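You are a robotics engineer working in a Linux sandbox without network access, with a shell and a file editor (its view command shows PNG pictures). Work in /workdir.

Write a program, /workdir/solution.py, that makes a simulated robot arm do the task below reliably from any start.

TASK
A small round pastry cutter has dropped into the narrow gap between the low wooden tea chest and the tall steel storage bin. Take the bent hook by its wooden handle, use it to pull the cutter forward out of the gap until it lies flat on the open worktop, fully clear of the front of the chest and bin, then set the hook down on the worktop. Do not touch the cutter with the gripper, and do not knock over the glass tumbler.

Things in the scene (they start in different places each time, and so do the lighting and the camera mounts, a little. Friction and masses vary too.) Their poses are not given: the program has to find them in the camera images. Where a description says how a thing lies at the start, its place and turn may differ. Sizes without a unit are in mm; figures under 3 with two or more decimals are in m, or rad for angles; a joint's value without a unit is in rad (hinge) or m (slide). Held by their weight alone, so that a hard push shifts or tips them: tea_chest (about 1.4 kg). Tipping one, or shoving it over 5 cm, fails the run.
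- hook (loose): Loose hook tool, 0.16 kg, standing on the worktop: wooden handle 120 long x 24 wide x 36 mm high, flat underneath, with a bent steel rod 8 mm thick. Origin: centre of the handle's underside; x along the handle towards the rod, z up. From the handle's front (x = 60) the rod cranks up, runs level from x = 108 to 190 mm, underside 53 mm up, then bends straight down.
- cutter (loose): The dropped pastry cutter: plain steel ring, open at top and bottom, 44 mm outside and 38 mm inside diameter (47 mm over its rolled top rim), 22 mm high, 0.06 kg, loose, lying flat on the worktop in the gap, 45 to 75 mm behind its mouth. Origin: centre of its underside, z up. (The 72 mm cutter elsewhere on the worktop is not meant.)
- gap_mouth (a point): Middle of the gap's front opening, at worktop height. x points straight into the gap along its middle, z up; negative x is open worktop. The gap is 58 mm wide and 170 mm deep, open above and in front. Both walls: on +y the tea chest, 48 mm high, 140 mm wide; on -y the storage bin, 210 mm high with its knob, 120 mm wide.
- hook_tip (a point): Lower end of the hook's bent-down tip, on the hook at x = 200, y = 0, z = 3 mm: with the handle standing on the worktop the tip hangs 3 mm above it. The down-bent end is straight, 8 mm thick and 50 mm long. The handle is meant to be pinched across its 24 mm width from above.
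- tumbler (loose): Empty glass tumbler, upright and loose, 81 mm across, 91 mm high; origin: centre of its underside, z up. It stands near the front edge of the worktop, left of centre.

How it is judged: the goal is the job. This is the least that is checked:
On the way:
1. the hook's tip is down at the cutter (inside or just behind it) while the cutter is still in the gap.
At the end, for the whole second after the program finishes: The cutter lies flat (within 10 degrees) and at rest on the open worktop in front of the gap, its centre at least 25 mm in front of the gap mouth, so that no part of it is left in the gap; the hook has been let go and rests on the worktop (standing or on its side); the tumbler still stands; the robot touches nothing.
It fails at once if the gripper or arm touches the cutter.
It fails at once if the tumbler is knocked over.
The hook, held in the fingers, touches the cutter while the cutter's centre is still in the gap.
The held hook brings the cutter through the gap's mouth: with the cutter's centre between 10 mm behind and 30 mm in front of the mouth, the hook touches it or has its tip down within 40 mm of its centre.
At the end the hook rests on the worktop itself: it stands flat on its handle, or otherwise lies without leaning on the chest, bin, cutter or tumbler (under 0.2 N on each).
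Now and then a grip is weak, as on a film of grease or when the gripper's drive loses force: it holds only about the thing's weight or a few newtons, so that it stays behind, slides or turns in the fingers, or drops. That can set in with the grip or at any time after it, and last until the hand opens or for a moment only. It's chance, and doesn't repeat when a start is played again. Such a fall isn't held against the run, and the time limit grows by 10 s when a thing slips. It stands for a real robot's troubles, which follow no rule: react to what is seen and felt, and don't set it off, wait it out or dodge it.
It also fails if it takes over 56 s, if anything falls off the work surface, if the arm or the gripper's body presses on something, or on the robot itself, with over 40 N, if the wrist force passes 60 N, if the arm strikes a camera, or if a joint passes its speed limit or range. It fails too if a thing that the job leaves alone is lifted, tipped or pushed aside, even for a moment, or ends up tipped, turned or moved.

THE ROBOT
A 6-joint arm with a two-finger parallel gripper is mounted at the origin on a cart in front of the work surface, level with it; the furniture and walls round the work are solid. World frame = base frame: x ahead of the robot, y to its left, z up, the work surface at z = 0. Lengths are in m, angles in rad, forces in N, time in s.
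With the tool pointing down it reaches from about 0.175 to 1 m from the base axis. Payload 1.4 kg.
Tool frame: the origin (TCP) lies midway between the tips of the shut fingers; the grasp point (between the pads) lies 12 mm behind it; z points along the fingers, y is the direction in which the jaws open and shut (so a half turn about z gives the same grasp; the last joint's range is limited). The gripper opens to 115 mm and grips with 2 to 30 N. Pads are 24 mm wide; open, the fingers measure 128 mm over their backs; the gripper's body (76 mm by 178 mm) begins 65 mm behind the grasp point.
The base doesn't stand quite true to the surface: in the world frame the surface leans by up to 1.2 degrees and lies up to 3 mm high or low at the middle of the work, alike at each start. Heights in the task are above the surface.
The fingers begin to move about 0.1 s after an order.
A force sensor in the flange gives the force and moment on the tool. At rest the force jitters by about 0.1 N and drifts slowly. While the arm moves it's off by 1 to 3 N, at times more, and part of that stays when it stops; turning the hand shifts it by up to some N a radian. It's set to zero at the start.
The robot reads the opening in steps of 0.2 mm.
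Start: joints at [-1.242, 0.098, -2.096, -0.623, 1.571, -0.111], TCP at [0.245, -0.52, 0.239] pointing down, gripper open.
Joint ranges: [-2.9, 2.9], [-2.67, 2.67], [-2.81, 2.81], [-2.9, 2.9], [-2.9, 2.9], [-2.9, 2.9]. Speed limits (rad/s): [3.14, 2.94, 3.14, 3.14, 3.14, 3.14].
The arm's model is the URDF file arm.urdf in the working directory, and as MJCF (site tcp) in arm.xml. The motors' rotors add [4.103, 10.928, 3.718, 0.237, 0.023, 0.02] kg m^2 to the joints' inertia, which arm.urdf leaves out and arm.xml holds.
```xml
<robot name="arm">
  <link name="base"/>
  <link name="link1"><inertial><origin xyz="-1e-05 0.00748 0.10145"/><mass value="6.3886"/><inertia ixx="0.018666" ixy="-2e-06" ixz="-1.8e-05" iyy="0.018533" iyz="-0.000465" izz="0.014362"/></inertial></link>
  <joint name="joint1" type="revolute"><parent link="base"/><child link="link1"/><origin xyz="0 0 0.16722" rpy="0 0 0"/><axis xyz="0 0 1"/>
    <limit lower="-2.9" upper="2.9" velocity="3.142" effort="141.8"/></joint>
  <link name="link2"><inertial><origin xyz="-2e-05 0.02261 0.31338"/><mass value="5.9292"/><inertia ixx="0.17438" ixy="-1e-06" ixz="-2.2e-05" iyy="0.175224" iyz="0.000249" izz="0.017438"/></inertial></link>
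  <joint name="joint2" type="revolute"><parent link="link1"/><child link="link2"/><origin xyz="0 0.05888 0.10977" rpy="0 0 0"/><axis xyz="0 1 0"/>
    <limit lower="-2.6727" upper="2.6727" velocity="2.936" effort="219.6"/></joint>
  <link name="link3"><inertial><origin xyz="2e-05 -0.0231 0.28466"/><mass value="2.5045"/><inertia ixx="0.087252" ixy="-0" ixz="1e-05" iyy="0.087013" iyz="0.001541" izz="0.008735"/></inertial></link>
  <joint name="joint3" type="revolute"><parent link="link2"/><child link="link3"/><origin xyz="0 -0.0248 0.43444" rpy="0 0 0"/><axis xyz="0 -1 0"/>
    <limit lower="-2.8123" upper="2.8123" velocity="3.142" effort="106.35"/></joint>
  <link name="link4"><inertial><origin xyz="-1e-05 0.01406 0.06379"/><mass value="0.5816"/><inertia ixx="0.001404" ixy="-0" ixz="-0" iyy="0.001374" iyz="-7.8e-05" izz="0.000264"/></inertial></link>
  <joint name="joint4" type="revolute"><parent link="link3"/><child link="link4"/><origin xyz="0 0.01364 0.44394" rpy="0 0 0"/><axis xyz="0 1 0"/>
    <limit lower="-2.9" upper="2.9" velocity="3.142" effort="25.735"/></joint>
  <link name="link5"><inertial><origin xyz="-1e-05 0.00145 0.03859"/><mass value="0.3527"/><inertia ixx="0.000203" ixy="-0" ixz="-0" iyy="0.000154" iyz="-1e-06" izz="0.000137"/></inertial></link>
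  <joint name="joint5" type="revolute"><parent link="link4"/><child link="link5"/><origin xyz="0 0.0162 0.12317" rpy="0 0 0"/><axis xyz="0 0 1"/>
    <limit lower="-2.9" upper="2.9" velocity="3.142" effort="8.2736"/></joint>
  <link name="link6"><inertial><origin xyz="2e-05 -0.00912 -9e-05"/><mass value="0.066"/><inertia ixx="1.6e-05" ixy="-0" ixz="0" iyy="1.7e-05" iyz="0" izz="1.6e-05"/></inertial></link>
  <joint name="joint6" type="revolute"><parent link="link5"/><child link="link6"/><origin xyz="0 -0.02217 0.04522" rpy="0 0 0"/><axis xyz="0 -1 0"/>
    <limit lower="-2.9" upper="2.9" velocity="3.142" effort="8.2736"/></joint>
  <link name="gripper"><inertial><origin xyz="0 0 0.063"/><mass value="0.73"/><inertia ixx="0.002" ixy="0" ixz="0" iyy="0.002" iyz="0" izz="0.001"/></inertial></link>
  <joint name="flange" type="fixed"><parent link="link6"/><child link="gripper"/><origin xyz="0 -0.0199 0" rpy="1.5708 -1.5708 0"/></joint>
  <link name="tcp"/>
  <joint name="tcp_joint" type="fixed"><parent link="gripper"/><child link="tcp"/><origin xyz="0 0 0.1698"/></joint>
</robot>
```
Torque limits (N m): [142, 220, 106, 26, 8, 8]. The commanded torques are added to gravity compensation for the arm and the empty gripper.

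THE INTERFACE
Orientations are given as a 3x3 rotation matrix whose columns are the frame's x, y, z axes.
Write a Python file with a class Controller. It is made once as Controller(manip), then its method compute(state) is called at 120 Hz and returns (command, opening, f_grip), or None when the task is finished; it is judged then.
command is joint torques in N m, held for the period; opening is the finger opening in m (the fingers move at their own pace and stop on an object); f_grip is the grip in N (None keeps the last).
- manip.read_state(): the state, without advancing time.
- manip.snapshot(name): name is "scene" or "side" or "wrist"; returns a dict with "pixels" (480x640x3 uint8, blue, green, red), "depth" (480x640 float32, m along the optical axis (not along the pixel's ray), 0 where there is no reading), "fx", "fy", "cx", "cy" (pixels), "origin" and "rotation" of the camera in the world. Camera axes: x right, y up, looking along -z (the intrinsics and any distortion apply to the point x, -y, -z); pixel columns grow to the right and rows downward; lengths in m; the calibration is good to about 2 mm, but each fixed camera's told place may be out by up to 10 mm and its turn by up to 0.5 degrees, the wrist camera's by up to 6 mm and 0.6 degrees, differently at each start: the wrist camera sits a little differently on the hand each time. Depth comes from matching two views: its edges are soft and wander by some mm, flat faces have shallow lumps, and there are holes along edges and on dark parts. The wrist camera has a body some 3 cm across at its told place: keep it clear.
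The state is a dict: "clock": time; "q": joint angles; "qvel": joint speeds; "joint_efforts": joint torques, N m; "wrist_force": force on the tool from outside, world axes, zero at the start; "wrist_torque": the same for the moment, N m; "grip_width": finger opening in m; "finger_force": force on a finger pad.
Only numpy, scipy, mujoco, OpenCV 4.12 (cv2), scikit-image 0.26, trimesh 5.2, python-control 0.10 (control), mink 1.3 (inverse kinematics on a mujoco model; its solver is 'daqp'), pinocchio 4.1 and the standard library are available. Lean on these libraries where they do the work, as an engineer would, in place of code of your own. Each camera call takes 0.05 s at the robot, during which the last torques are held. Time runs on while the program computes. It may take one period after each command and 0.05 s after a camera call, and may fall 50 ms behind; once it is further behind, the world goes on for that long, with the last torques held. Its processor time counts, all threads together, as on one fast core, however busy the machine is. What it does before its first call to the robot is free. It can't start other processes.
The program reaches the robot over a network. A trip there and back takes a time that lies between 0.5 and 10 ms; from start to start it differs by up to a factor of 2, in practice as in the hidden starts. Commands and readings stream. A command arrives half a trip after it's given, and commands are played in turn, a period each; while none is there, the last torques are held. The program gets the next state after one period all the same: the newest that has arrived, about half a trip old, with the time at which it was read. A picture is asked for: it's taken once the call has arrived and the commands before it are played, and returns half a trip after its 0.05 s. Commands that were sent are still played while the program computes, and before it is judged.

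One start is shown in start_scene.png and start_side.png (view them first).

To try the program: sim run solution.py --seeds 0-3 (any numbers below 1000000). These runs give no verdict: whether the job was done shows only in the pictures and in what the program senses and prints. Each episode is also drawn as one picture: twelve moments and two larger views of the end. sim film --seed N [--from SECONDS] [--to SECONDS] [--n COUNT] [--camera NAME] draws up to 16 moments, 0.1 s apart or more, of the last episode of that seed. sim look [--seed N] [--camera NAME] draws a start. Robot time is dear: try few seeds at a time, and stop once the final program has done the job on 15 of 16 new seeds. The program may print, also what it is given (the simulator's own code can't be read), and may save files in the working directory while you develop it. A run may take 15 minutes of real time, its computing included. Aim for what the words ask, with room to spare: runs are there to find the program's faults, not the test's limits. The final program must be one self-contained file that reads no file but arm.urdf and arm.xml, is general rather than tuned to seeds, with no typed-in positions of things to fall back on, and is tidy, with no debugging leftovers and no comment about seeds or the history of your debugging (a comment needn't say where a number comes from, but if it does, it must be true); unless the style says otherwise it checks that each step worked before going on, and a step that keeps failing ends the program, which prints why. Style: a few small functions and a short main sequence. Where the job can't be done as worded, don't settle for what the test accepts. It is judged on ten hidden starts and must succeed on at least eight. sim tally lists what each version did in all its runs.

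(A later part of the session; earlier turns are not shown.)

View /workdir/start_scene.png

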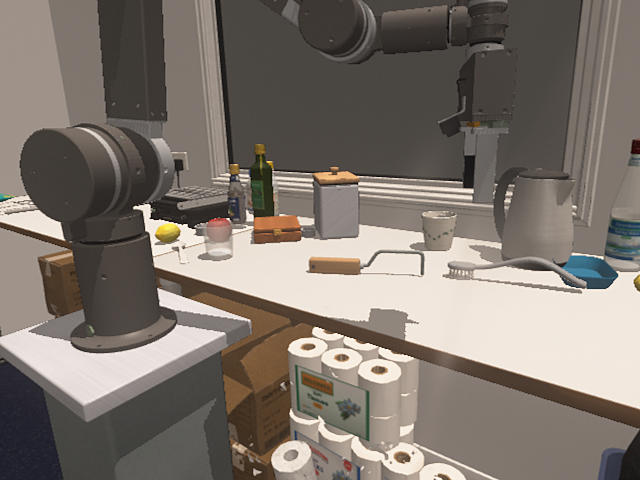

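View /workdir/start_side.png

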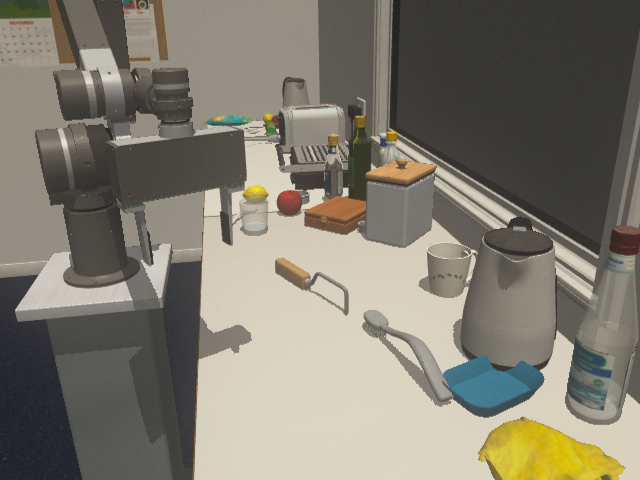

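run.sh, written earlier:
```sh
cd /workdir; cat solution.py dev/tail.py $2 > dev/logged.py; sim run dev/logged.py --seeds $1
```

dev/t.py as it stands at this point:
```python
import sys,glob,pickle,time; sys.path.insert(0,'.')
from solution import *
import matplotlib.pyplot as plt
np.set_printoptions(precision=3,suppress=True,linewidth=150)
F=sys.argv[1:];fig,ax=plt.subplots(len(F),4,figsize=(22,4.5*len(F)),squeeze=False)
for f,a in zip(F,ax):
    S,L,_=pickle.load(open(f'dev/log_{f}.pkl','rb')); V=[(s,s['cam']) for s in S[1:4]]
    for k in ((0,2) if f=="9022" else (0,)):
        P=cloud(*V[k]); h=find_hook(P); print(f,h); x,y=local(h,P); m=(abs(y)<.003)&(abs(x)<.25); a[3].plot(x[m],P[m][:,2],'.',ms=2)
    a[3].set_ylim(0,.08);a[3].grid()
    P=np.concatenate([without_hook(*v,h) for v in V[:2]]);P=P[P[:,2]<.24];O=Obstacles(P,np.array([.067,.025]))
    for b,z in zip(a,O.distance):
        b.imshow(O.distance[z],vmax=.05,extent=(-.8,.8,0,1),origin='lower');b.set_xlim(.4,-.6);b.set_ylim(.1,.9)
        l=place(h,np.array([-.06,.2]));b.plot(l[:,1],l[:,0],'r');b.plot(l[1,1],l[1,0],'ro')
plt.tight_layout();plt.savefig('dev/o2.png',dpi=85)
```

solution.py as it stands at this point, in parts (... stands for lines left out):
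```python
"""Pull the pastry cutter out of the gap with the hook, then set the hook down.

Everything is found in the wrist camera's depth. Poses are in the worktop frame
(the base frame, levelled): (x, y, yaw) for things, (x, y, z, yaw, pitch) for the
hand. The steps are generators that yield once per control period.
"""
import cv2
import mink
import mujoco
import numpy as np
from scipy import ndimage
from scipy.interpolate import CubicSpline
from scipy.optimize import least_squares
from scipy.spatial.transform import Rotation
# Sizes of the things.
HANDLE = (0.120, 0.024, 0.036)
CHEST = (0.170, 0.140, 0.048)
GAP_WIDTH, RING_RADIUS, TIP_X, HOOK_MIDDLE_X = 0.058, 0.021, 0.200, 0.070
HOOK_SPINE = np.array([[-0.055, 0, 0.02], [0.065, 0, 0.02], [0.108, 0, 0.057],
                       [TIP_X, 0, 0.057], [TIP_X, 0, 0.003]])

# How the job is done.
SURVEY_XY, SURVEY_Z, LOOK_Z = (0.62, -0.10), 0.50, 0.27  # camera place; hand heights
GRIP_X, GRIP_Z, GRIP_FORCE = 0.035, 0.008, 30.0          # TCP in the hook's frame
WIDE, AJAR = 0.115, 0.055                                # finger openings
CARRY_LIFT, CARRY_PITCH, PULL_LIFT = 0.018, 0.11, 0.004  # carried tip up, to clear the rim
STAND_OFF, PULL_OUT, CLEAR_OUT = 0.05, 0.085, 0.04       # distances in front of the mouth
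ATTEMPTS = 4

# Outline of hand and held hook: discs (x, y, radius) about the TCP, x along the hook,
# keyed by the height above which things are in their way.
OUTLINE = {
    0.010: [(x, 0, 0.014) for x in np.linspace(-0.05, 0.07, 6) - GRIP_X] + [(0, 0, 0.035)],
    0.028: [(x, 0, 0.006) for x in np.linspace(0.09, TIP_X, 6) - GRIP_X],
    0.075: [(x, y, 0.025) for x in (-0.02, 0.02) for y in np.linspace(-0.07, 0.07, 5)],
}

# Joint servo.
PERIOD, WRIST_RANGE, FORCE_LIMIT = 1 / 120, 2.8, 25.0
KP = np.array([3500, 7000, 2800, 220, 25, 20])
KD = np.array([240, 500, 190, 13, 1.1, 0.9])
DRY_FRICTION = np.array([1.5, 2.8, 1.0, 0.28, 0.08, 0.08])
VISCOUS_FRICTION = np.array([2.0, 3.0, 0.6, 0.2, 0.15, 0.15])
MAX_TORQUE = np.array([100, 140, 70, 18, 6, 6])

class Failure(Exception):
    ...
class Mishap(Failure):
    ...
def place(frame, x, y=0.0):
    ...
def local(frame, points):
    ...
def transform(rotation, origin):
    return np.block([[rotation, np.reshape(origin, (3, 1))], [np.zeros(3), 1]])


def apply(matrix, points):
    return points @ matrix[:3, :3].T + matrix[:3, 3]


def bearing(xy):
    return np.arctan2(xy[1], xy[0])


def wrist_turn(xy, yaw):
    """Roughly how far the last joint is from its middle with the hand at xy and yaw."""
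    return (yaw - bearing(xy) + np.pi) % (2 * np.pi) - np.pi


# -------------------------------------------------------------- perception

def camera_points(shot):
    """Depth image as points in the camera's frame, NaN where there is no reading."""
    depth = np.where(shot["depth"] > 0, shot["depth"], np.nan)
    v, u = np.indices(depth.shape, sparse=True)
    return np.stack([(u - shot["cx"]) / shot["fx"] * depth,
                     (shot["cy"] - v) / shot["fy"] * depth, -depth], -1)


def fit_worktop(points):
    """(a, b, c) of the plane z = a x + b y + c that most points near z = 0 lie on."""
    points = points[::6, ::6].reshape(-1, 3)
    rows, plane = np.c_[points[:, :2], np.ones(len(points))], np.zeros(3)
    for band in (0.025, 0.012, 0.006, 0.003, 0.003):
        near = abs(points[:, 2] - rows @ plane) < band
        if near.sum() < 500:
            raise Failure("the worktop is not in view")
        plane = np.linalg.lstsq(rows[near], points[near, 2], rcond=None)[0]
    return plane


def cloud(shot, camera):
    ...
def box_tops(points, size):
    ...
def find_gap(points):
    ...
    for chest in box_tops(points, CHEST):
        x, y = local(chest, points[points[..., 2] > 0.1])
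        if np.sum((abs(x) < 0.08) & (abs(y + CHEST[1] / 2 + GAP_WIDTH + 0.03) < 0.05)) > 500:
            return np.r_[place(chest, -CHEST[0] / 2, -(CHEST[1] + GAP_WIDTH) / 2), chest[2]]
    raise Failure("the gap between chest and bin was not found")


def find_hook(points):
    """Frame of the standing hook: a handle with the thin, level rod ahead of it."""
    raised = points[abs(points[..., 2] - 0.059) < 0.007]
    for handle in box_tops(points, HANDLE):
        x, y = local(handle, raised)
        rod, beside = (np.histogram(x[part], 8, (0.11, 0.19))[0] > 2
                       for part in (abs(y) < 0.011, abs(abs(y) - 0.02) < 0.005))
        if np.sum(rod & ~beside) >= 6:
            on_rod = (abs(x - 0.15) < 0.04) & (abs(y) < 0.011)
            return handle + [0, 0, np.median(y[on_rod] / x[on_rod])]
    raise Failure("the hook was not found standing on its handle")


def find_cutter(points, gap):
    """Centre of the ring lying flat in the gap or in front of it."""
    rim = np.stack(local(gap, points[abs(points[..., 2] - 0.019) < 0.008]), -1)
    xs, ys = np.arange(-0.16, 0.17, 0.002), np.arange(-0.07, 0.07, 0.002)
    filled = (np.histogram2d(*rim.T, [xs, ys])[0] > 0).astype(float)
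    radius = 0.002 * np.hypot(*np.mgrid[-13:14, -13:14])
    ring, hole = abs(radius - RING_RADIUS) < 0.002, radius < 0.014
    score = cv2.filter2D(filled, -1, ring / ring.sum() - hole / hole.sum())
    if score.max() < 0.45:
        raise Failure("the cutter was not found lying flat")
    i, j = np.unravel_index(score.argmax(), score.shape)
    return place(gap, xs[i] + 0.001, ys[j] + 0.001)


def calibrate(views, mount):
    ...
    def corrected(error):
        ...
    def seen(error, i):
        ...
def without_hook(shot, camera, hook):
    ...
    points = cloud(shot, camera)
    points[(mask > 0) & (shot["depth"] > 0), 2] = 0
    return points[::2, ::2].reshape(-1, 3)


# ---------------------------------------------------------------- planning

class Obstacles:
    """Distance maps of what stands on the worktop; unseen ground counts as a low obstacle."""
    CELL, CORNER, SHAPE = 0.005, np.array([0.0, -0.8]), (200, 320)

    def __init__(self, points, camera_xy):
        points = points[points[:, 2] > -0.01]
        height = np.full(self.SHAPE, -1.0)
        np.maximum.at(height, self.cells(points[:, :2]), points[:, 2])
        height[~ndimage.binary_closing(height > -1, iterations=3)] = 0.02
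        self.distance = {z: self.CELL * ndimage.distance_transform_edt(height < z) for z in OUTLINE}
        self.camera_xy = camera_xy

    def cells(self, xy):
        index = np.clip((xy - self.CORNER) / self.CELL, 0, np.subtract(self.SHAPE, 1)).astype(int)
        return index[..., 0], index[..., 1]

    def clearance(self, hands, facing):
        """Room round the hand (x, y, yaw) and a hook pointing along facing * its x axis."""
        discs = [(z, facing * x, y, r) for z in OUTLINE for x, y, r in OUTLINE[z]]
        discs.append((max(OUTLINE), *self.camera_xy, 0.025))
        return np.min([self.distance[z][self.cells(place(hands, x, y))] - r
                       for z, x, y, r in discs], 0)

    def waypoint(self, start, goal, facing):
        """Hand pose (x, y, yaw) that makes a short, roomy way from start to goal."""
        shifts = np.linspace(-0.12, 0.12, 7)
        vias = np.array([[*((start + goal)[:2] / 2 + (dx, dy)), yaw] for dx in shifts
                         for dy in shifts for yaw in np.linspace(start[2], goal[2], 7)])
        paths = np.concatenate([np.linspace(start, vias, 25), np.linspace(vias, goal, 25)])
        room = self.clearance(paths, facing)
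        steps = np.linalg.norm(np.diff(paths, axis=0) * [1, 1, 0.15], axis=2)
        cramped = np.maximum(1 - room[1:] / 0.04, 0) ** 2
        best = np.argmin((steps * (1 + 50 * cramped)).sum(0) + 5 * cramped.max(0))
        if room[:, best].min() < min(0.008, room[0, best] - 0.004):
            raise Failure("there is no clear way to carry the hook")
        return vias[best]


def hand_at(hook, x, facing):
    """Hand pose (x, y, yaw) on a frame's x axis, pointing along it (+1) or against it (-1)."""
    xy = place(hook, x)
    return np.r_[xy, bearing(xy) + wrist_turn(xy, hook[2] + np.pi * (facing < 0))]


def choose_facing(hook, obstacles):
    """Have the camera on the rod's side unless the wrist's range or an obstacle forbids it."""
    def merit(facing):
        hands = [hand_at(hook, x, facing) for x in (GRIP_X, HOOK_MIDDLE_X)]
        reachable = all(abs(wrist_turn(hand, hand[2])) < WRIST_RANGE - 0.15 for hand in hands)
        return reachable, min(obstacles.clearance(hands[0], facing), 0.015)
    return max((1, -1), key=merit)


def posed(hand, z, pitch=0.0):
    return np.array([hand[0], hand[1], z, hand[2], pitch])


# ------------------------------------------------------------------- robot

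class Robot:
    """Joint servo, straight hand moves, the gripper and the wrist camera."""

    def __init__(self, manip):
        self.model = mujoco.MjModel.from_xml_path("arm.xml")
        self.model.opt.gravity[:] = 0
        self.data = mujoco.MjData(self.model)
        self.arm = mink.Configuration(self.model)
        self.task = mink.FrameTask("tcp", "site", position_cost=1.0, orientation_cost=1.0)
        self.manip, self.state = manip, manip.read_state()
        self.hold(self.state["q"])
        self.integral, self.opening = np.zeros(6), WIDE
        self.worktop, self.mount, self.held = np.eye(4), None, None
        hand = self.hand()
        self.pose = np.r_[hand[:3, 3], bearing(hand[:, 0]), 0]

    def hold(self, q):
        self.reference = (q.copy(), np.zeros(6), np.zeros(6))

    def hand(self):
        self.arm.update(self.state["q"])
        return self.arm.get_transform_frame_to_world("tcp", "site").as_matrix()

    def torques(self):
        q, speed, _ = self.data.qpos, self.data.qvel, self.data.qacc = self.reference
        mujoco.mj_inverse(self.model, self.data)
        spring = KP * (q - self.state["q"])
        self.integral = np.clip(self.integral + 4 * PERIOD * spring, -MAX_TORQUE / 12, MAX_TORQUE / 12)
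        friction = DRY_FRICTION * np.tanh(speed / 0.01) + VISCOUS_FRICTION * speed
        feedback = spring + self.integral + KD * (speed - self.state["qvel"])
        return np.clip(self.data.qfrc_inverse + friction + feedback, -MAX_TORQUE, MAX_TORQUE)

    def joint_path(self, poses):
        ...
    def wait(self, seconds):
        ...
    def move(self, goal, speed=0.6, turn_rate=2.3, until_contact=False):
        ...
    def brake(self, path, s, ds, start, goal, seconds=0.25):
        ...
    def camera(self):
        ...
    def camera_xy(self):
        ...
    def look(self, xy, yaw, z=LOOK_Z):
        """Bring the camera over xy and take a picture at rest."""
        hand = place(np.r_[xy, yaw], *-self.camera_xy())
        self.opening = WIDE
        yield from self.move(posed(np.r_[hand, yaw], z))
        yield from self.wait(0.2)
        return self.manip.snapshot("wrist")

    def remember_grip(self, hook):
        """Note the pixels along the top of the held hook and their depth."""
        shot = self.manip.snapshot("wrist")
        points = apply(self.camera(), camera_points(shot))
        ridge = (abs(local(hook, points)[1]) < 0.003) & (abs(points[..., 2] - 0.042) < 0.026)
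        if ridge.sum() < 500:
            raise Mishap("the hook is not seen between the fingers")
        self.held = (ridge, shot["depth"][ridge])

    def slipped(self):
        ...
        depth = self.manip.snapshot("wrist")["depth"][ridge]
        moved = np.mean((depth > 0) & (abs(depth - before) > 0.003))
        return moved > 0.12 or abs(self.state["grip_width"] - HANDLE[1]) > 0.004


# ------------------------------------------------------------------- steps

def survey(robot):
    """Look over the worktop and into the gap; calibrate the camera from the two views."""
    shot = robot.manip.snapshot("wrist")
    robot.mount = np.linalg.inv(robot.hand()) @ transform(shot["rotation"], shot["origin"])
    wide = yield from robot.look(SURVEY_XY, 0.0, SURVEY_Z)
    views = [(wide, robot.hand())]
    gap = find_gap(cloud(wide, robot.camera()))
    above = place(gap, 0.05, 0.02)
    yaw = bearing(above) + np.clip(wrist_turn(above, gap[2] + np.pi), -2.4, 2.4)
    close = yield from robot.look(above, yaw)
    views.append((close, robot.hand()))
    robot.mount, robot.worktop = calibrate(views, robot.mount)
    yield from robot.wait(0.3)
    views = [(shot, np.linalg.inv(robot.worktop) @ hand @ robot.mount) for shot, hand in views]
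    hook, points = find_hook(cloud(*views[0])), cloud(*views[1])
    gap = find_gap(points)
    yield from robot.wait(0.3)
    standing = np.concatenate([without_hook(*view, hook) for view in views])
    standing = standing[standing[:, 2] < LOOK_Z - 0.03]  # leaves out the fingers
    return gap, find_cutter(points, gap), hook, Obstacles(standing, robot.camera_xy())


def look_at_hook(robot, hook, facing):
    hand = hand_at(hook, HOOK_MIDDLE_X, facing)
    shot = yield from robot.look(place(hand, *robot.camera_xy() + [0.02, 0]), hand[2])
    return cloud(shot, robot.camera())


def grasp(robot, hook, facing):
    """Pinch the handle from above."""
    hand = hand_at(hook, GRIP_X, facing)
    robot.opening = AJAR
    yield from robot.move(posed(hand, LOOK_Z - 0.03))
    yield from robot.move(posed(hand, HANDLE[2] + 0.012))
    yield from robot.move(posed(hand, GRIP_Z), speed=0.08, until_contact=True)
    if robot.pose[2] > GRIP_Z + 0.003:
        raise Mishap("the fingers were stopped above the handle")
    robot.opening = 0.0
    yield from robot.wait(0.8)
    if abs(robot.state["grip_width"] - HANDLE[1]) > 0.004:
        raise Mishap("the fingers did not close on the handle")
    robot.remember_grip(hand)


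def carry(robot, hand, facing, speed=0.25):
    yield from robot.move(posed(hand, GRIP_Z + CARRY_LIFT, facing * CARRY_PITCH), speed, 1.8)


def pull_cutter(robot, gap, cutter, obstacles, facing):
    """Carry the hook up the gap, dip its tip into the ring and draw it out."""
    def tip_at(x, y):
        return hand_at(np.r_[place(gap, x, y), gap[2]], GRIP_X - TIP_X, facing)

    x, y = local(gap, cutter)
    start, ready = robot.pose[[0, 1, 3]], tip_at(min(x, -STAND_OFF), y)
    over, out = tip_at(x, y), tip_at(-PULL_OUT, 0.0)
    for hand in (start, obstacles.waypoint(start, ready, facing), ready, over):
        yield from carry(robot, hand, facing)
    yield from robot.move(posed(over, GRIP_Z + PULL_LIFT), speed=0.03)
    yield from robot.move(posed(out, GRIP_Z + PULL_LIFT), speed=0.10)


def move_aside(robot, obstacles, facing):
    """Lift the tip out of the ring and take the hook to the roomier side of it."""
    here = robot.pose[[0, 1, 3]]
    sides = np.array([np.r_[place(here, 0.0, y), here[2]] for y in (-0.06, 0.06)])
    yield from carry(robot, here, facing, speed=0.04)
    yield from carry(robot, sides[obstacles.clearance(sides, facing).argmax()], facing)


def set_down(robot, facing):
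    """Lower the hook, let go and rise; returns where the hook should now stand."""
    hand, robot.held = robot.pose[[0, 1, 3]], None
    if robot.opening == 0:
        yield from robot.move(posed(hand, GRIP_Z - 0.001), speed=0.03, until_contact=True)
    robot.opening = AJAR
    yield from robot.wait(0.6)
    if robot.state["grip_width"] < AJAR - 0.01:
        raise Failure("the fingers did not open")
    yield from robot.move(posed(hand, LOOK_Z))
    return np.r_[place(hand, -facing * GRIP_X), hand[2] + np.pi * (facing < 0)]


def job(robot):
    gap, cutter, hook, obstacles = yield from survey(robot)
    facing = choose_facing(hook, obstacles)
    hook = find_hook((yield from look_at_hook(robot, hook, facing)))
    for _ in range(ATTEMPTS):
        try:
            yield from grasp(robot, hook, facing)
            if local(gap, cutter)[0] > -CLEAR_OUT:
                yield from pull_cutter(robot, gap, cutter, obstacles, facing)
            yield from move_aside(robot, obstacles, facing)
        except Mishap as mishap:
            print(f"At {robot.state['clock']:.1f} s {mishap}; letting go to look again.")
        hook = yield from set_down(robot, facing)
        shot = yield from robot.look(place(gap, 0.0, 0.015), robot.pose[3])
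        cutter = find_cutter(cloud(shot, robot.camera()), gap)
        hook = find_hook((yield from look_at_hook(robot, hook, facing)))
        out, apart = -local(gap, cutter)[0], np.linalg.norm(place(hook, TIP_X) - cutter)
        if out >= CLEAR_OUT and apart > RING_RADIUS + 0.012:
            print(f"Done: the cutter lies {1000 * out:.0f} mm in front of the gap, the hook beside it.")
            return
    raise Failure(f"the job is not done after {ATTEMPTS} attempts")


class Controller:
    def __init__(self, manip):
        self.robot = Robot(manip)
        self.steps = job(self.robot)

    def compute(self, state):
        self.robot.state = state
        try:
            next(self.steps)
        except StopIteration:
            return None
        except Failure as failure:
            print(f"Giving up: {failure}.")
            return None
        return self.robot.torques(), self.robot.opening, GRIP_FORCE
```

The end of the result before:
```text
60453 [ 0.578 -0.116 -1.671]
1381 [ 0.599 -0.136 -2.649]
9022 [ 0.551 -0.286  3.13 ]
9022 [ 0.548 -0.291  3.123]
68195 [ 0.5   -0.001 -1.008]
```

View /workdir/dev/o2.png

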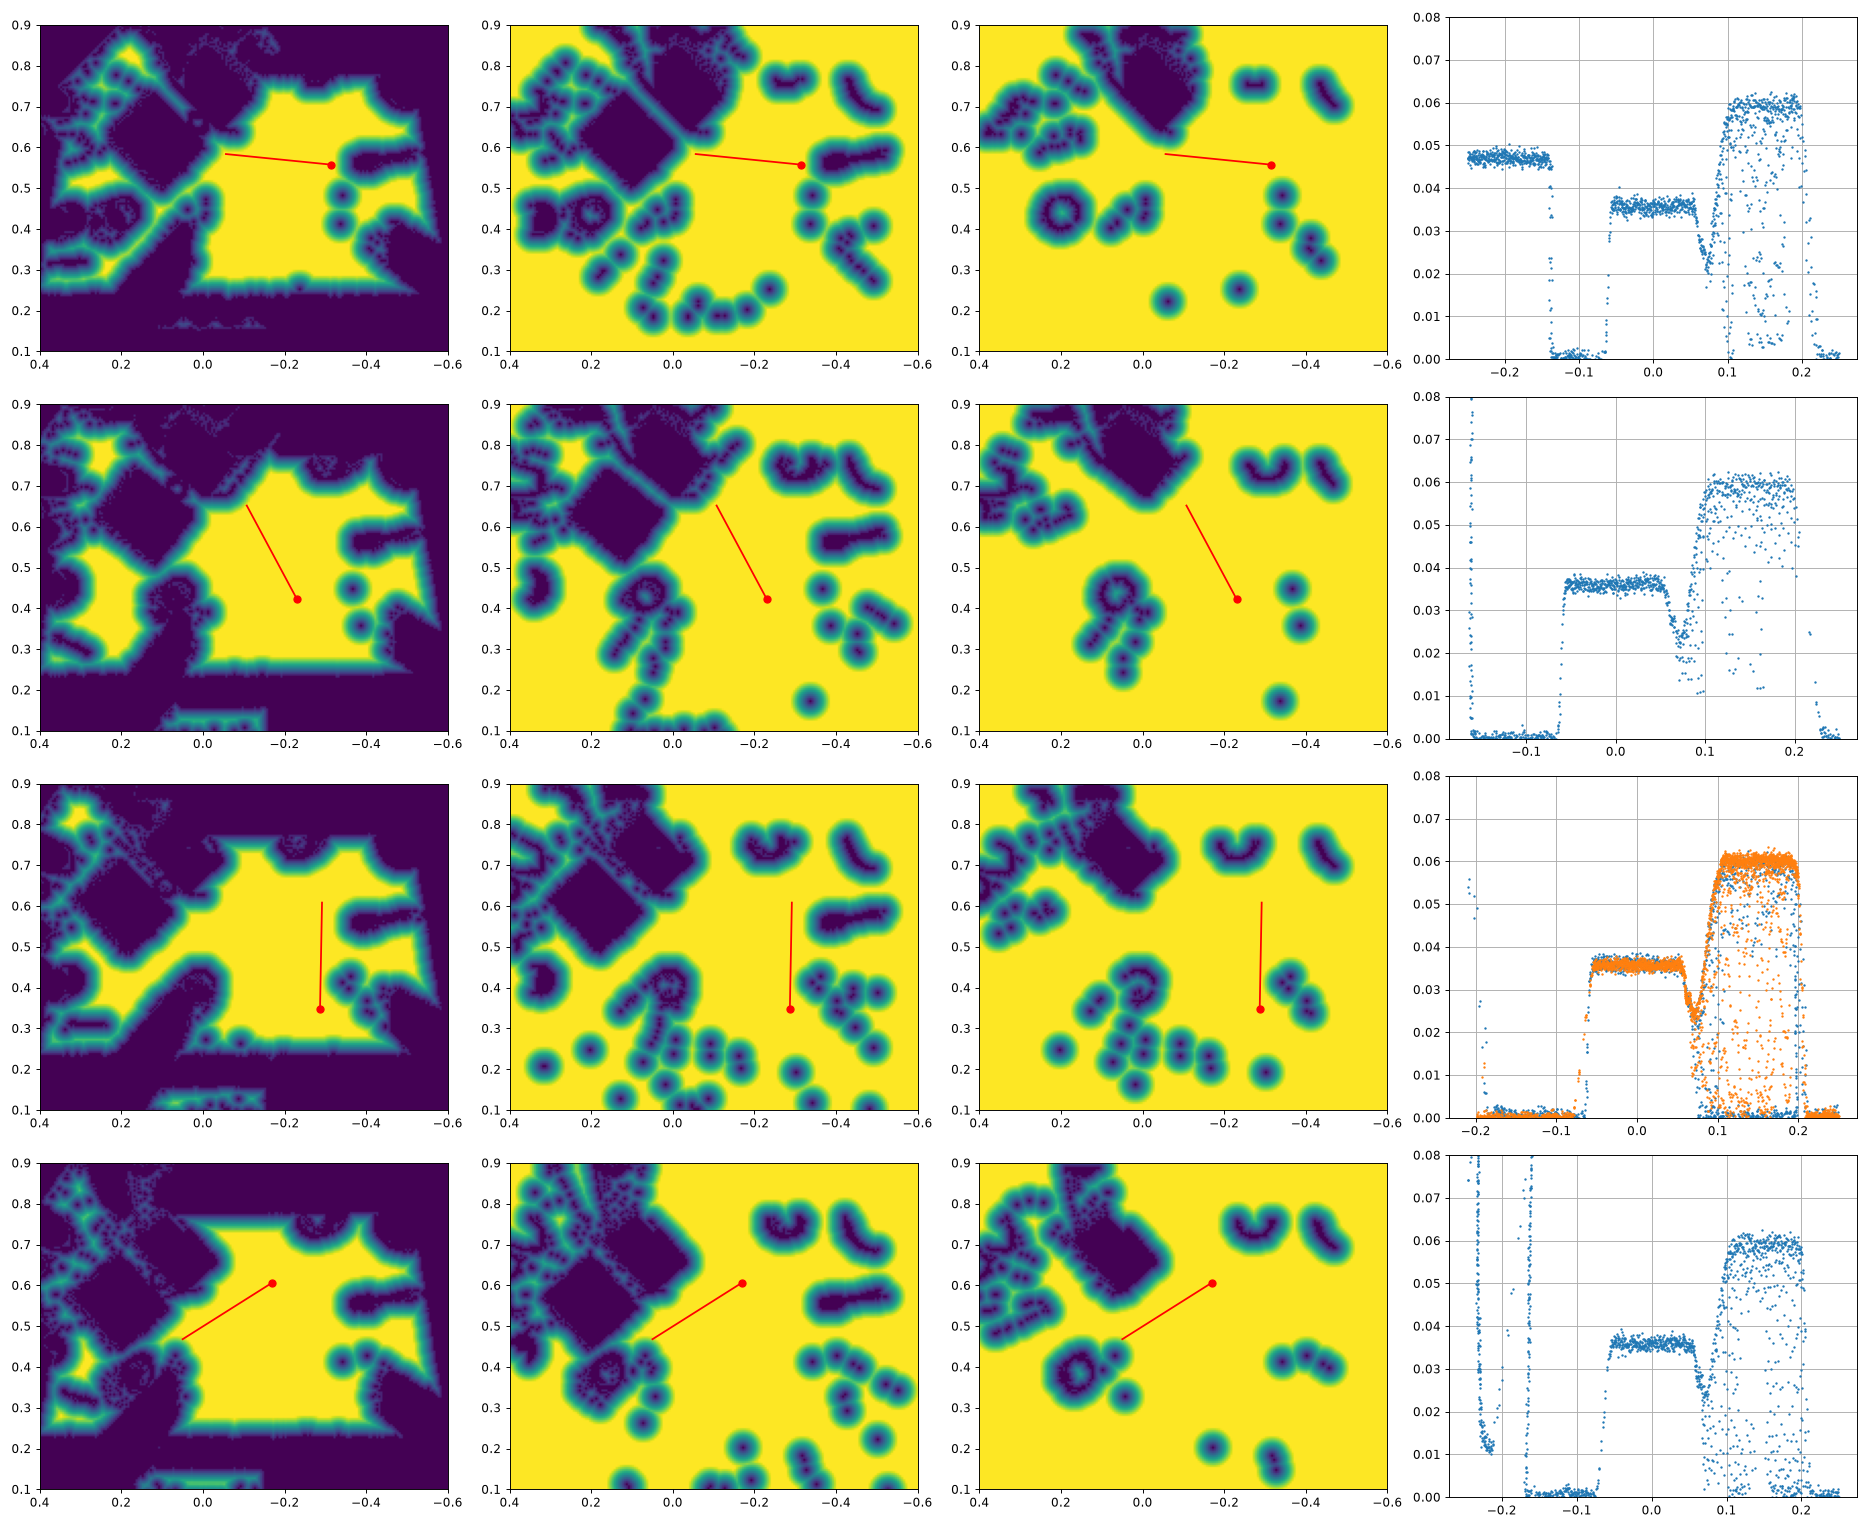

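```bash
cd /workdir; cat > dev/g.py <<'E'
import sys,glob,pickle,time; sys.path.insert(0,'.')
from solution import *
import matplotlib.pyplot as plt
mount=transform(np.array([[0.0007,0.9693,0.2461],[1,-0.0005,-0.0012],[-0.001,0.2461,-0.9693]]),[0.0672,-0.0249,-0.1482])
fig,ax=plt.subplots(2,2,figsize=(20,16))
for f,w in (('60453',3.3),('1381',6.3),('68195',8.2),('9022',10)):
    S,L,_=pickle.load(open(f'dev/log_{f}.pkl','rb'))
    for k,a in zip((3,4),ax):
        d=S[k]['depth']; m=ndimage.binary_erosion((d>0)&(d<.19),iterations=2); P=apply(mount,camera_points(S[k]))[m]*1000
        a[0].plot(P[:,1],-P[:,2],'.',ms=1);a[1].plot(P[:,0],-P[:,2],'.',ms=1);a[0].grid(True);a[1].grid(True)
        if k==3: print(f,w,[np.sort(P[P[:,1]*s>0,2])[[-5,-20,-60]].round(1) for s in (1,-1)])
    print([ (fit_worktop(apply(S[k]['cam'],camera_points(S[k])))@[*S[k]['cam'][:2,3],1]).round(4) for k in (3,4)])
plt.tight_layout();plt.savefig('dev/o2.png',dpi=80)
E
python dev/g.py; sim film --seed 0 --from 15 --to 18 --n 4 --camera side
```

View /workdir/dev/o2.png

```text
60453 3.3 [array([4.2, 1.8, 0.7]), array([ 0.3, -1.3, -3.4])]
[np.float64(0.0001), np.float64(-0.0004)]
1381 6.3 [array([-2.3, -3.2, -4.1]), array([-2.8, -3.9, -5.9])]
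[np.float64(0.0), np.float64(0.0005)]
68195 8.2 [array([-4.2, -4.9, -5.9]), array([-4.2, -6.2, -7.9])]
[np.float64(0.0001), np.float64(0.0001)]
9022 10 [array([-4.3, -5.3, -6. ]), array([-4.6, -6.6, -8.2])]
[np.float64(-0.0003), np.float64(-0.0009)]
picture: /workdir/pics/part_0_0.png
```

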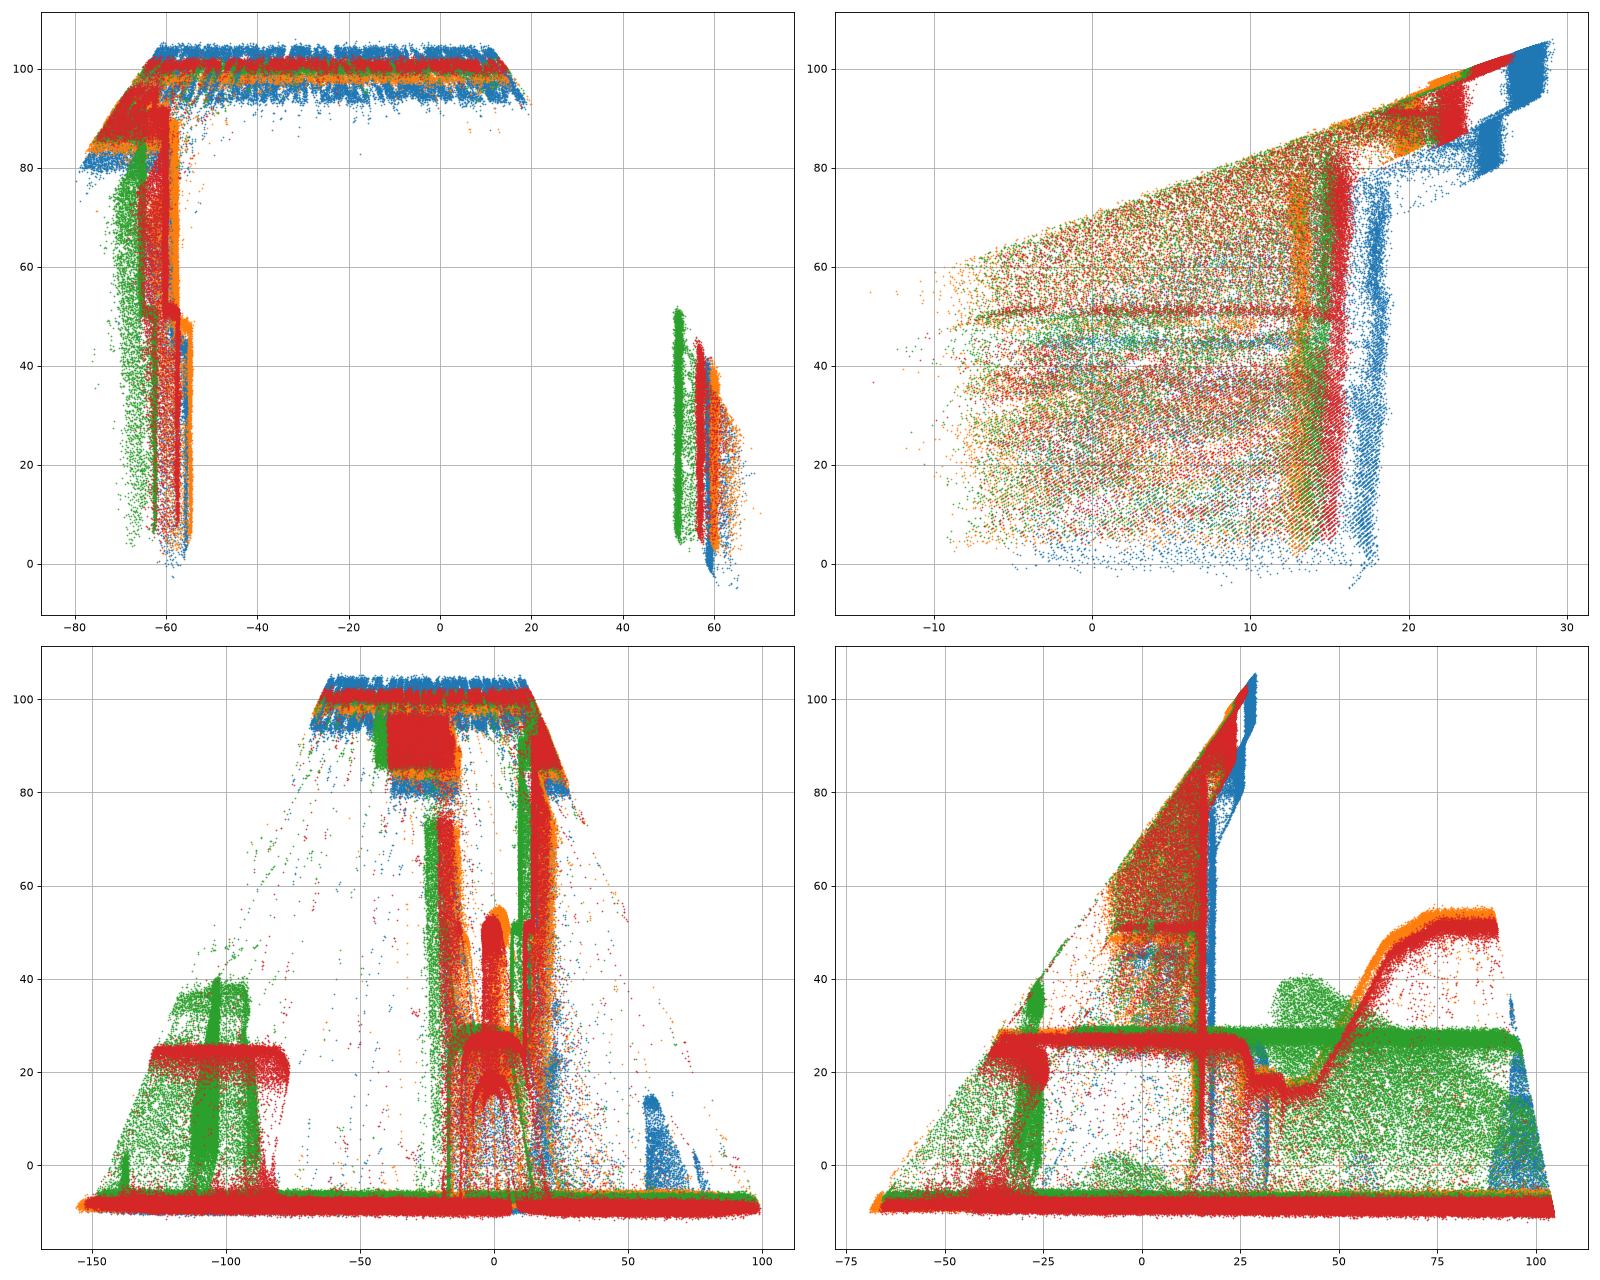

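```bash
cd /workdir; python - <<'E'
s=open('solution.py').read()
def between(a,b,new):
    global s
    i=s.index(a); j=s.index(b,i); s=s[:i]+new+s[j:]
def rep(a,b):
    global s
    assert s.count(a)==1,a; s=s.replace(a,b)
rep('import cv2\n','from collections import namedtuple\n\nimport cv2\n')
between('# How the job is done.','# Joint servo.','''# How the job is done.
SURVEY_PLACES = ((0.66, -0.20), (0.66, 0.05))  # from here the camera covers the work area
SURVEY_Z, LOOK_Z = 0.50, 0.27                  # hand heights for wide and close pictures
WIDE, AJAR, GRIP_FORCE = 0.115, 0.055, 30.0
GRIP_X, DEEP_GRIP_Z, HIGH_GRIP_Z = 0.035, 0.009, 0.023  # TCP in the hook's frame
LIFT = 0.022                                   # takes the gripper's body over the tumbler
TIP_UP, TIP_DOWN = 0.08, -0.105                # pitch to pass the ring's rim, to dip into it
STAND_OFF, PULL_OUT, CLEAR_OUT = 0.05, 0.085, 0.04  # distances in front of the mouth
ATTEMPTS = 4

# Heights above which things are in the way of the parts of hook and hand.
UNDER_HANDLE, UNDER_ROD, UNDER_LOW_BODY, UNDER_BODY = LEVELS = (0.010, 0.028, 0.075, 0.097)

# facing is +1 with the hand's x axis (and camera) towards the rod, else -1.
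Grip = namedtuple("Grip", "facing x z")

''')
rep('PERIOD, WRIST_RANGE, FORCE_LIMIT = 1 / 120, 2.8, 25.0','PERIOD, WRIST_RANGE, ARM_OFFSET, FORCE_LIMIT = 1 / 120, 2.8, 0.064, 25.0')
between('def bearing(xy)','# -------------------------------------------------------------- perception','''def middle_yaw(xy):
    """The hand's yaw at xy when the last joint is in the middle of its range."""
    x, y = xy[..., 0], xy[..., 1]
    return np.arctan2(y, x) - np.arcsin(ARM_OFFSET / np.hypot(x, y))


def hand_at(frame, x, facing):
    """Hand pose (x, y, yaw) on a frame's x axis, pointing along it (+1) or against it (-1)."""
    xy = place(frame, x)
    return np.r_[xy, np.unwrap([middle_yaw(xy), frame[2] + np.pi * (facing < 0)])[1]]


def posed(hand, z, pitch=0.0):
    return np.array([hand[0], hand[1], z, hand[2], pitch])


''')
between('def camera_points','def fit_worktop','''def camera_points(shot, fingers=False):
    """Depth image as points in the camera's frame: the scene or the fingers, elsewhere NaN."""
    read = shot["depth"] > 0
    near = (read & (shot["depth"] < 0.18)).astype(np.uint8)
    keep = cv2.erode(near, np.ones((3, 3))) > 0 if fingers else cv2.dilate(near, np.ones((15, 15))) == 0
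    depth = np.where(read & keep, shot["depth"], np.nan)
    v, u = np.indices(depth.shape, sparse=True)
    return np.stack([(u - shot["cx"]) / shot["fx"] * depth,
                     (shot["cy"] - v) / shot["fy"] * depth, -depth], -1)


'''.replace('fingers=False','close=False').replace('if fingers else','if close else').replace("the scene or the fingers, elsewhere NaN.","the scene, or what is close at hand."))
between('def find_hook','def find_cutter','''def find_hook(*clouds):
    """Frame of the standing hook: a handle with the thin, level rod ahead of it."""
    for points in clouds:
        for handle in box_tops(points, HANDLE):
            x, y = local(handle, points[abs(points[..., 2] - 0.059) < 0.007])
            rod, beside = (np.histogram(x[part], 8, (0.11, 0.19))[0] > 2
                           for part in (abs(y) < 0.011, abs(abs(y) - 0.019) < 0.003))
            if rod.sum() >= 6 and np.sum(rod & ~beside) >= 3:
                on_rod = (abs(x - 0.15) < 0.04) & (abs(y) < 0.011)
                return handle + [0, 0, np.median(y[on_rod] / x[on_rod])]
    raise Failure("the hook was not found standing on its handle")


''')
between('class Obstacles','# ------------------------------------------------------------------- robot','''class Obstacles:
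    """Distance maps of what stands on the worktop; unseen ground counts as a low obstacle."""
    CELL, CORNER, SHAPE = 0.005, np.array([0.0, -0.8]), (200, 320)

    def __init__(self, points, camera_xy):
        points = points[points[:, 2] > -0.01]
        height = np.full(self.SHAPE, -1.0)
        np.maximum.at(height, self.cells(points[:, :2]), points[:, 2])
        height[~ndimage.binary_closing(height > -1, iterations=3)] = 0.02
        self.distance = {z: self.CELL * ndimage.distance_transform_edt(height < z) for z in LEVELS}
        self.camera_xy = camera_xy

    def cells(self, xy):
        index = np.clip((xy - self.CORNER) / self.CELL, 0, np.subtract(self.SHAPE, 1)).astype(int)
        return index[..., 0], index[..., 1]

    def room(self, hands, level, discs):
        """Least distance to an obstacle from discs (x, y, radius) fixed to the hand."""
        x, y, radius = np.transpose(discs)
        return np.min(self.distance[level][self.cells(place(hands[..., None, :], x, y))] - radius, -1)

    def body_room(self, hands, level=UNDER_BODY):
        body = [(x, y, 0.025) for x in (-0.02, 0.02) for y in np.linspace(-0.07, 0.07, 5)]
        return np.minimum(self.room(hands, level, body),
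                          self.room(hands, UNDER_BODY, [(*self.camera_xy, 0.025)]))

    def carry_room(self, hands, grip):
        """Room round the hand and the lifted hook."""
        def along(start, end, radius):
            return [(grip.facing * (x - grip.x), 0, radius) for x in np.linspace(start, end, 6)]
        return np.min([self.room(hands, UNDER_HANDLE, along(-0.05, 0.07, 0.014) + [(0, 0, 0.025)]),
                       self.room(hands, UNDER_ROD, along(0.09, TIP_X, 0.006)),
                       self.body_room(hands)], 0)

    def waypoint(self, start, goal, grip):
        """Hand pose (x, y, yaw) that makes a short, roomy way from start to goal."""
        shifts = np.linspace(-0.12, 0.12, 7)
        vias = np.array([[*((start + goal)[:2] / 2 + (dx, dy)), yaw] for dx in shifts
                         for dy in shifts for yaw in np.linspace(start[2], goal[2], 7)])
        paths = np.concatenate([np.linspace(start, vias, 25), np.linspace(vias, goal, 25)])
        room = self.carry_room(paths, grip)
        room[abs(paths[..., 2] - middle_yaw(paths)) > WRIST_RANGE] = -1
        steps = np.linalg.norm(np.diff(paths, axis=0) * [1, 1, 0.15], axis=2)
        cramped = np.maximum(1 - room[1:] / 0.04, 0) ** 2
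        best = np.argmin((steps * (1 + 50 * cramped)).sum(0) + 5 * cramped.max(0))
        if room[:, best].min() < min(0.008, room[0, best] - self.CELL):
            raise Mishap("there is no clear way to carry the hook")
        return vias[best]


def choose_grip(hook, cutter_depth, obstacles):
    """Grip near the hook's balance point, as far as reach, wrist range and room allow."""
    def merit(grip):
        hand = hand_at(hook, grip.x, grip.facing)
        room = obstacles.body_room(hand, UNDER_LOW_BODY if grip.z == DEEP_GRIP_Z else UNDER_BODY)
        return abs(hand[2] - middle_yaw(hand)) < WRIST_RANGE - 0.15, min(room, 0.012)

    front = min(GRIP_X, TIP_X - 0.09 - cutter_depth)  # the hand stays 9 cm short of the mouth
    return max((Grip(facing, x, z) for z in (DEEP_GRIP_Z, HIGH_GRIP_Z)
                for x in (front, front - 0.03) for facing in (1, -1)), key=merit)


''')
rep('bearing(hand[:, 0])','np.arctan2(hand[1, 0], hand[0, 0])')
rep('points = apply(self.camera(), camera_points(shot))','points = apply(self.camera(), camera_points(shot, close=True))')
between('def survey(robot)','class Controller','''def survey(robot):
    """Look over the worktop and into the gap, and calibrate the camera from those views."""
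    shot, views = robot.manip.snapshot("wrist"), []
    robot.mount = np.linalg.inv(robot.hand()) @ transform(shot["rotation"], shot["origin"])
    fingertips = np.nanpercentile(apply(robot.mount, camera_points(shot, close=True))[..., 2], 99.9)
    robot.mount[2, 3] -= np.clip(fingertips, -0.006, 0.006)
    for xy in SURVEY_PLACES:
        shot = yield from robot.look(xy, 0.0, SURVEY_Z)
        views.append((shot, robot.hand()))
    gap = find_gap(cloud(shot, robot.camera()))
    above = place(gap, 0.05, 0.02)
    shot = yield from robot.look(above, max(hand_at(gap, 0, -1)[2], middle_yaw(above) - 2.5))
    views.append((shot, robot.hand()))
    robot.mount, robot.worktop = calibrate(views[1:], robot.mount)
    yield from robot.wait(0.2)
    views = [(shot, np.linalg.inv(robot.worktop) @ hand @ robot.mount) for shot, hand in views]
    clouds = [cloud(*view) for view in views]
    gap, hook = find_gap(clouds[-1]), find_hook(*clouds)
    yield from robot.wait(0.2)
    standing = np.concatenate([without_hook(*view, hook) for view in views])
    return gap, find_cutter(clouds[-1], gap), hook, Obstacles(standing, robot.camera_xy())


def locate_hook(robot, hook, facing):
    """Find the hook from close above the place where it is expected."""
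    hand = hand_at(hook, HOOK_MIDDLE_X + 0.02 * facing, facing)
    shot = yield from robot.look(place(hand, *robot.camera_xy()), hand[2])
    return find_hook(cloud(shot, robot.camera()))


def locate_cutter(robot, gap):
    shot = yield from robot.look(place(gap, 0.0, 0.02), robot.pose[3], LOOK_Z + 0.1)
    return find_cutter(cloud(shot, robot.camera()), gap)


def grasp(robot, hook, grip):
    """Pinch the handle from above."""
    hand = hand_at(hook, grip.x, grip.facing)
    robot.opening = AJAR
    yield from robot.move(posed(hand, LOOK_Z - 0.02))
    yield from robot.move(posed(hand, HANDLE[2] + 0.012))
    yield from robot.move(posed(hand, grip.z), speed=0.08, until_contact=True)
    if robot.pose[2] > grip.z + 0.003:
        raise Mishap("the fingers were stopped above the handle")
    robot.opening = 0.0
    yield from robot.wait(0.8)
    if abs(robot.state["grip_width"] - HANDLE[1]) > 0.004:
        raise Mishap("the fingers did not close on the handle")
    robot.remember_grip(hand)


def carry(robot, hand, grip, pitch=TIP_UP, speed=0.25, turn_rate=1.8):
    yield from robot.move(posed(hand, grip.z + LIFT, grip.facing * pitch), speed, turn_rate)


def cross_rim(robot, hand, grip):
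    """Carry the tip over the ring's rim; back off on a mishap, so as not to leave it there."""
    start = robot.planar()
    try:
        yield from carry(robot, hand, grip, speed=0.15)
    except Mishap:
        robot.held = None
        yield from carry(robot, start, grip, speed=0.15)
        raise


def pull_cutter(robot, gap, cutter, obstacles, grip):
    """Carry the hook up the gap, dip its tip into the ring and draw it out."""
    def tip_at(x, y):
        return hand_at(np.r_[place(gap, x, y), gap[2]], grip.x - TIP_X, grip.facing)

    x, y = local(gap, cutter)
    start, ready, over = robot.planar(), tip_at(min(x, 0) - STAND_OFF, y), tip_at(x, y)
    via = obstacles.waypoint(start, ready, grip)
    yield from carry(robot, start, grip, speed=0.05)
    yield from carry(robot, via, grip)
    yield from carry(robot, ready, grip)
    yield from cross_rim(robot, over, grip)
    yield from carry(robot, over, grip, TIP_DOWN, turn_rate=0.4)
    yield from carry(robot, tip_at(-PULL_OUT, 0.0), grip, TIP_DOWN, speed=0.10)


def move_aside(robot, obstacles, grip):
    """Lift the tip out of the ring and take the hook to the roomier side of it."""
    here = robot.planar()
    sides = np.array([np.r_[place(here, 0.0, y), here[2]] for y in (-0.06, 0.06)])
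    room = np.minimum(obstacles.carry_room(sides, grip), obstacles.body_room(sides, UNDER_LOW_BODY))
    yield from carry(robot, here, grip, speed=0.05, turn_rate=0.4)
    yield from cross_rim(robot, sides[room.argmax()], grip)


def set_down(robot, obstacles, grip):
    """Lower the hook, let go and rise; returns where the hook should now stand."""
    hand, robot.held = robot.planar(), None
    if robot.opening == 0:
        z = grip.z if obstacles.body_room(hand, UNDER_LOW_BODY) > 0.003 else HIGH_GRIP_Z
        yield from robot.move(posed(hand, z - 0.001), speed=0.03, turn_rate=0.4, until_contact=True)
    robot.opening = AJAR
    yield from robot.wait(0.6)
    if robot.state["grip_width"] < AJAR - 0.01:
        raise Failure("the fingers did not open")
    yield from robot.move(posed(hand, LOOK_Z))
    return np.r_[place(hand, -grip.facing * grip.x), hand[2] + np.pi * (grip.facing < 0)]


def job(robot):
    gap, cutter, hook, obstacles = yield from survey(robot)
    depth = local(gap, cutter)[0]
    hook = yield from locate_hook(robot, hook, choose_grip(hook, depth, obstacles).facing)
    for _ in range(ATTEMPTS):
        grip = choose_grip(hook, depth, obstacles)
        try:
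            yield from grasp(robot, hook, grip)
            if depth > -CLEAR_OUT:
                yield from pull_cutter(robot, gap, cutter, obstacles, grip)
            yield from move_aside(robot, obstacles, grip)
        except Mishap as mishap:
            print(f"At {robot.state['clock']:.1f} s {mishap}; letting go to look again.")
        hook = yield from set_down(robot, obstacles, grip)
        if np.linalg.norm(place(hook, TIP_X) - gap[:2]) < 0.15:
            cutter = yield from locate_cutter(robot, gap)
        hook = yield from locate_hook(robot, hook, grip.facing)
        depth, apart = local(gap, cutter)[0], np.linalg.norm(place(hook, TIP_X) - cutter)
        if depth <= -CLEAR_OUT and apart > RING_RADIUS + 0.012:
            print(f"Done: the cutter lies {-1000 * depth:.0f} mm in front of the gap, the hook beside it.")
            return
    raise Failure(f"the job is not done after {ATTEMPTS} attempts")


''')
between('def locate_cutter','def grasp','''def locate_cutter(robot, gap, facing):
    """Find the cutter from above the mouth, with the hand in line with the gap."""
    shot = yield from robot.look(place(gap, 0.05 * facing, 0.02), hand_at(gap, 0, facing)[2])
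    return find_cutter(cloud(shot, robot.camera()), gap)


''')
rep('locate_cutter(robot, gap)\n','locate_cutter(robot, gap, grip.facing)\n')
rep('''    above = place(gap, 0.05, 0.02)
    shot = yield from robot.look(above, max(hand_at(gap, 0, -1)[2], middle_yaw(above) - 2.5))
''','''    shot = yield from robot.look(place(gap, 0.05, 0.02), hand_at(gap, 0, -1)[2])
''')
rep('''        self.opening = WIDE
        yield from self.move(posed(np.r_[hand''','''        yaw = middle_yaw(hand) + np.clip(yaw - middle_yaw(hand), -WRIST_RANGE, WRIST_RANGE)
        self.opening = WIDE
        yield from self.move(posed(np.r_[hand''')
rep('''    def torques(self):''','''    def planar(self):
        return self.pose[[0, 1, 3]]

    def torques(self):''')
open('solution.py','w').write(s)
t=open('dev/tail.py').read().replace('choose_facing','choose_grip').replace('s.clearance','s.carry_room')
open('dev/tail.py','w').write(t)
E
python dev/t.py 60453 1381 9022 68195; sh dev/run.sh 12
```

```text
60453 [ 0.578 -0.116 -1.671]
1381 [ 0.599 -0.136 -2.649]
9022 [ 0.551 -0.286  3.13 ]
9022 [ 0.548 -0.291  3.123]
68195 [ 0.5   -0.001 -1.008]
seed 12: stopped at 5.97 s: the program stopped with an error, or used up its computing time (5.97 s)
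  peaks (forces smoothed over 0.04 s; joint_speed as a share of its limit): {'wrist_N': 1.26, 'joint_speed': 0.72}
  printed:
    /workdir/dev/logged.py:232: RuntimeWarning: invalid value encountered in cast
      index = np.clip((xy - self.CORNER) / self.CELL, 0, np.subtract(self.SHAPE, 1)).astype(int)
    Traceback (most recent call last):
      File "/workdir/dev/logged.py", line 588, in compute
        o=super().compute(st); r=s.robot
      File "/workdir/dev/logged.py", line 549, in compute
        next(self.steps)
        ~~~~^^^^^^^^^^^^
      File "/workdir/dev/logged.py", line 518, in job
        gap, cutter, hook, obstacles = yield from survey(robot)
                                       ^^^^^^^^^^^^^^^^^^^^^^^^
      File "/workdir/dev/logged.py", line 569, in survey
        o=yield from _sv(r); print('gap',o[0],'cutter',np.array(local(o[0],o[1])),'mount',r.mount[:3,3],'W',r.worktop[2]); return o
          ^^^^^^^^^^^^^^^^^
      File "/workdir/dev/logged.py", line 431, in survey
        return gap, find_cutter(clouds[-1], gap), hook, Obstacles(standing, robot.camera_xy())
                                                        ~~~~~~~~~^^^^^^^^^^^^^^^^^^^^^^^^^^^^^
      File "/workdir/dev/logged.py", line 226, in __init__
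        np.maximum.at(height, self.cells(points[:, :2]), points[:, 2])
        ~~~~~~~~~~~~~^^^^^^^^^^^^^^^^^^^^^^^^^^^^^^^^^^^^^^^^^^^^^^^^^
    IndexError: index -9223372036854775808 is out of bounds for axis 0 with size 200
    5.8 find_hook [ 0.5472 -0.2876  3.1254]
    6.0 find_cutter [0.6489 0.0967]
seed 12 drawn, picture: /workdir/pics/film_12_12.png
1 run
```

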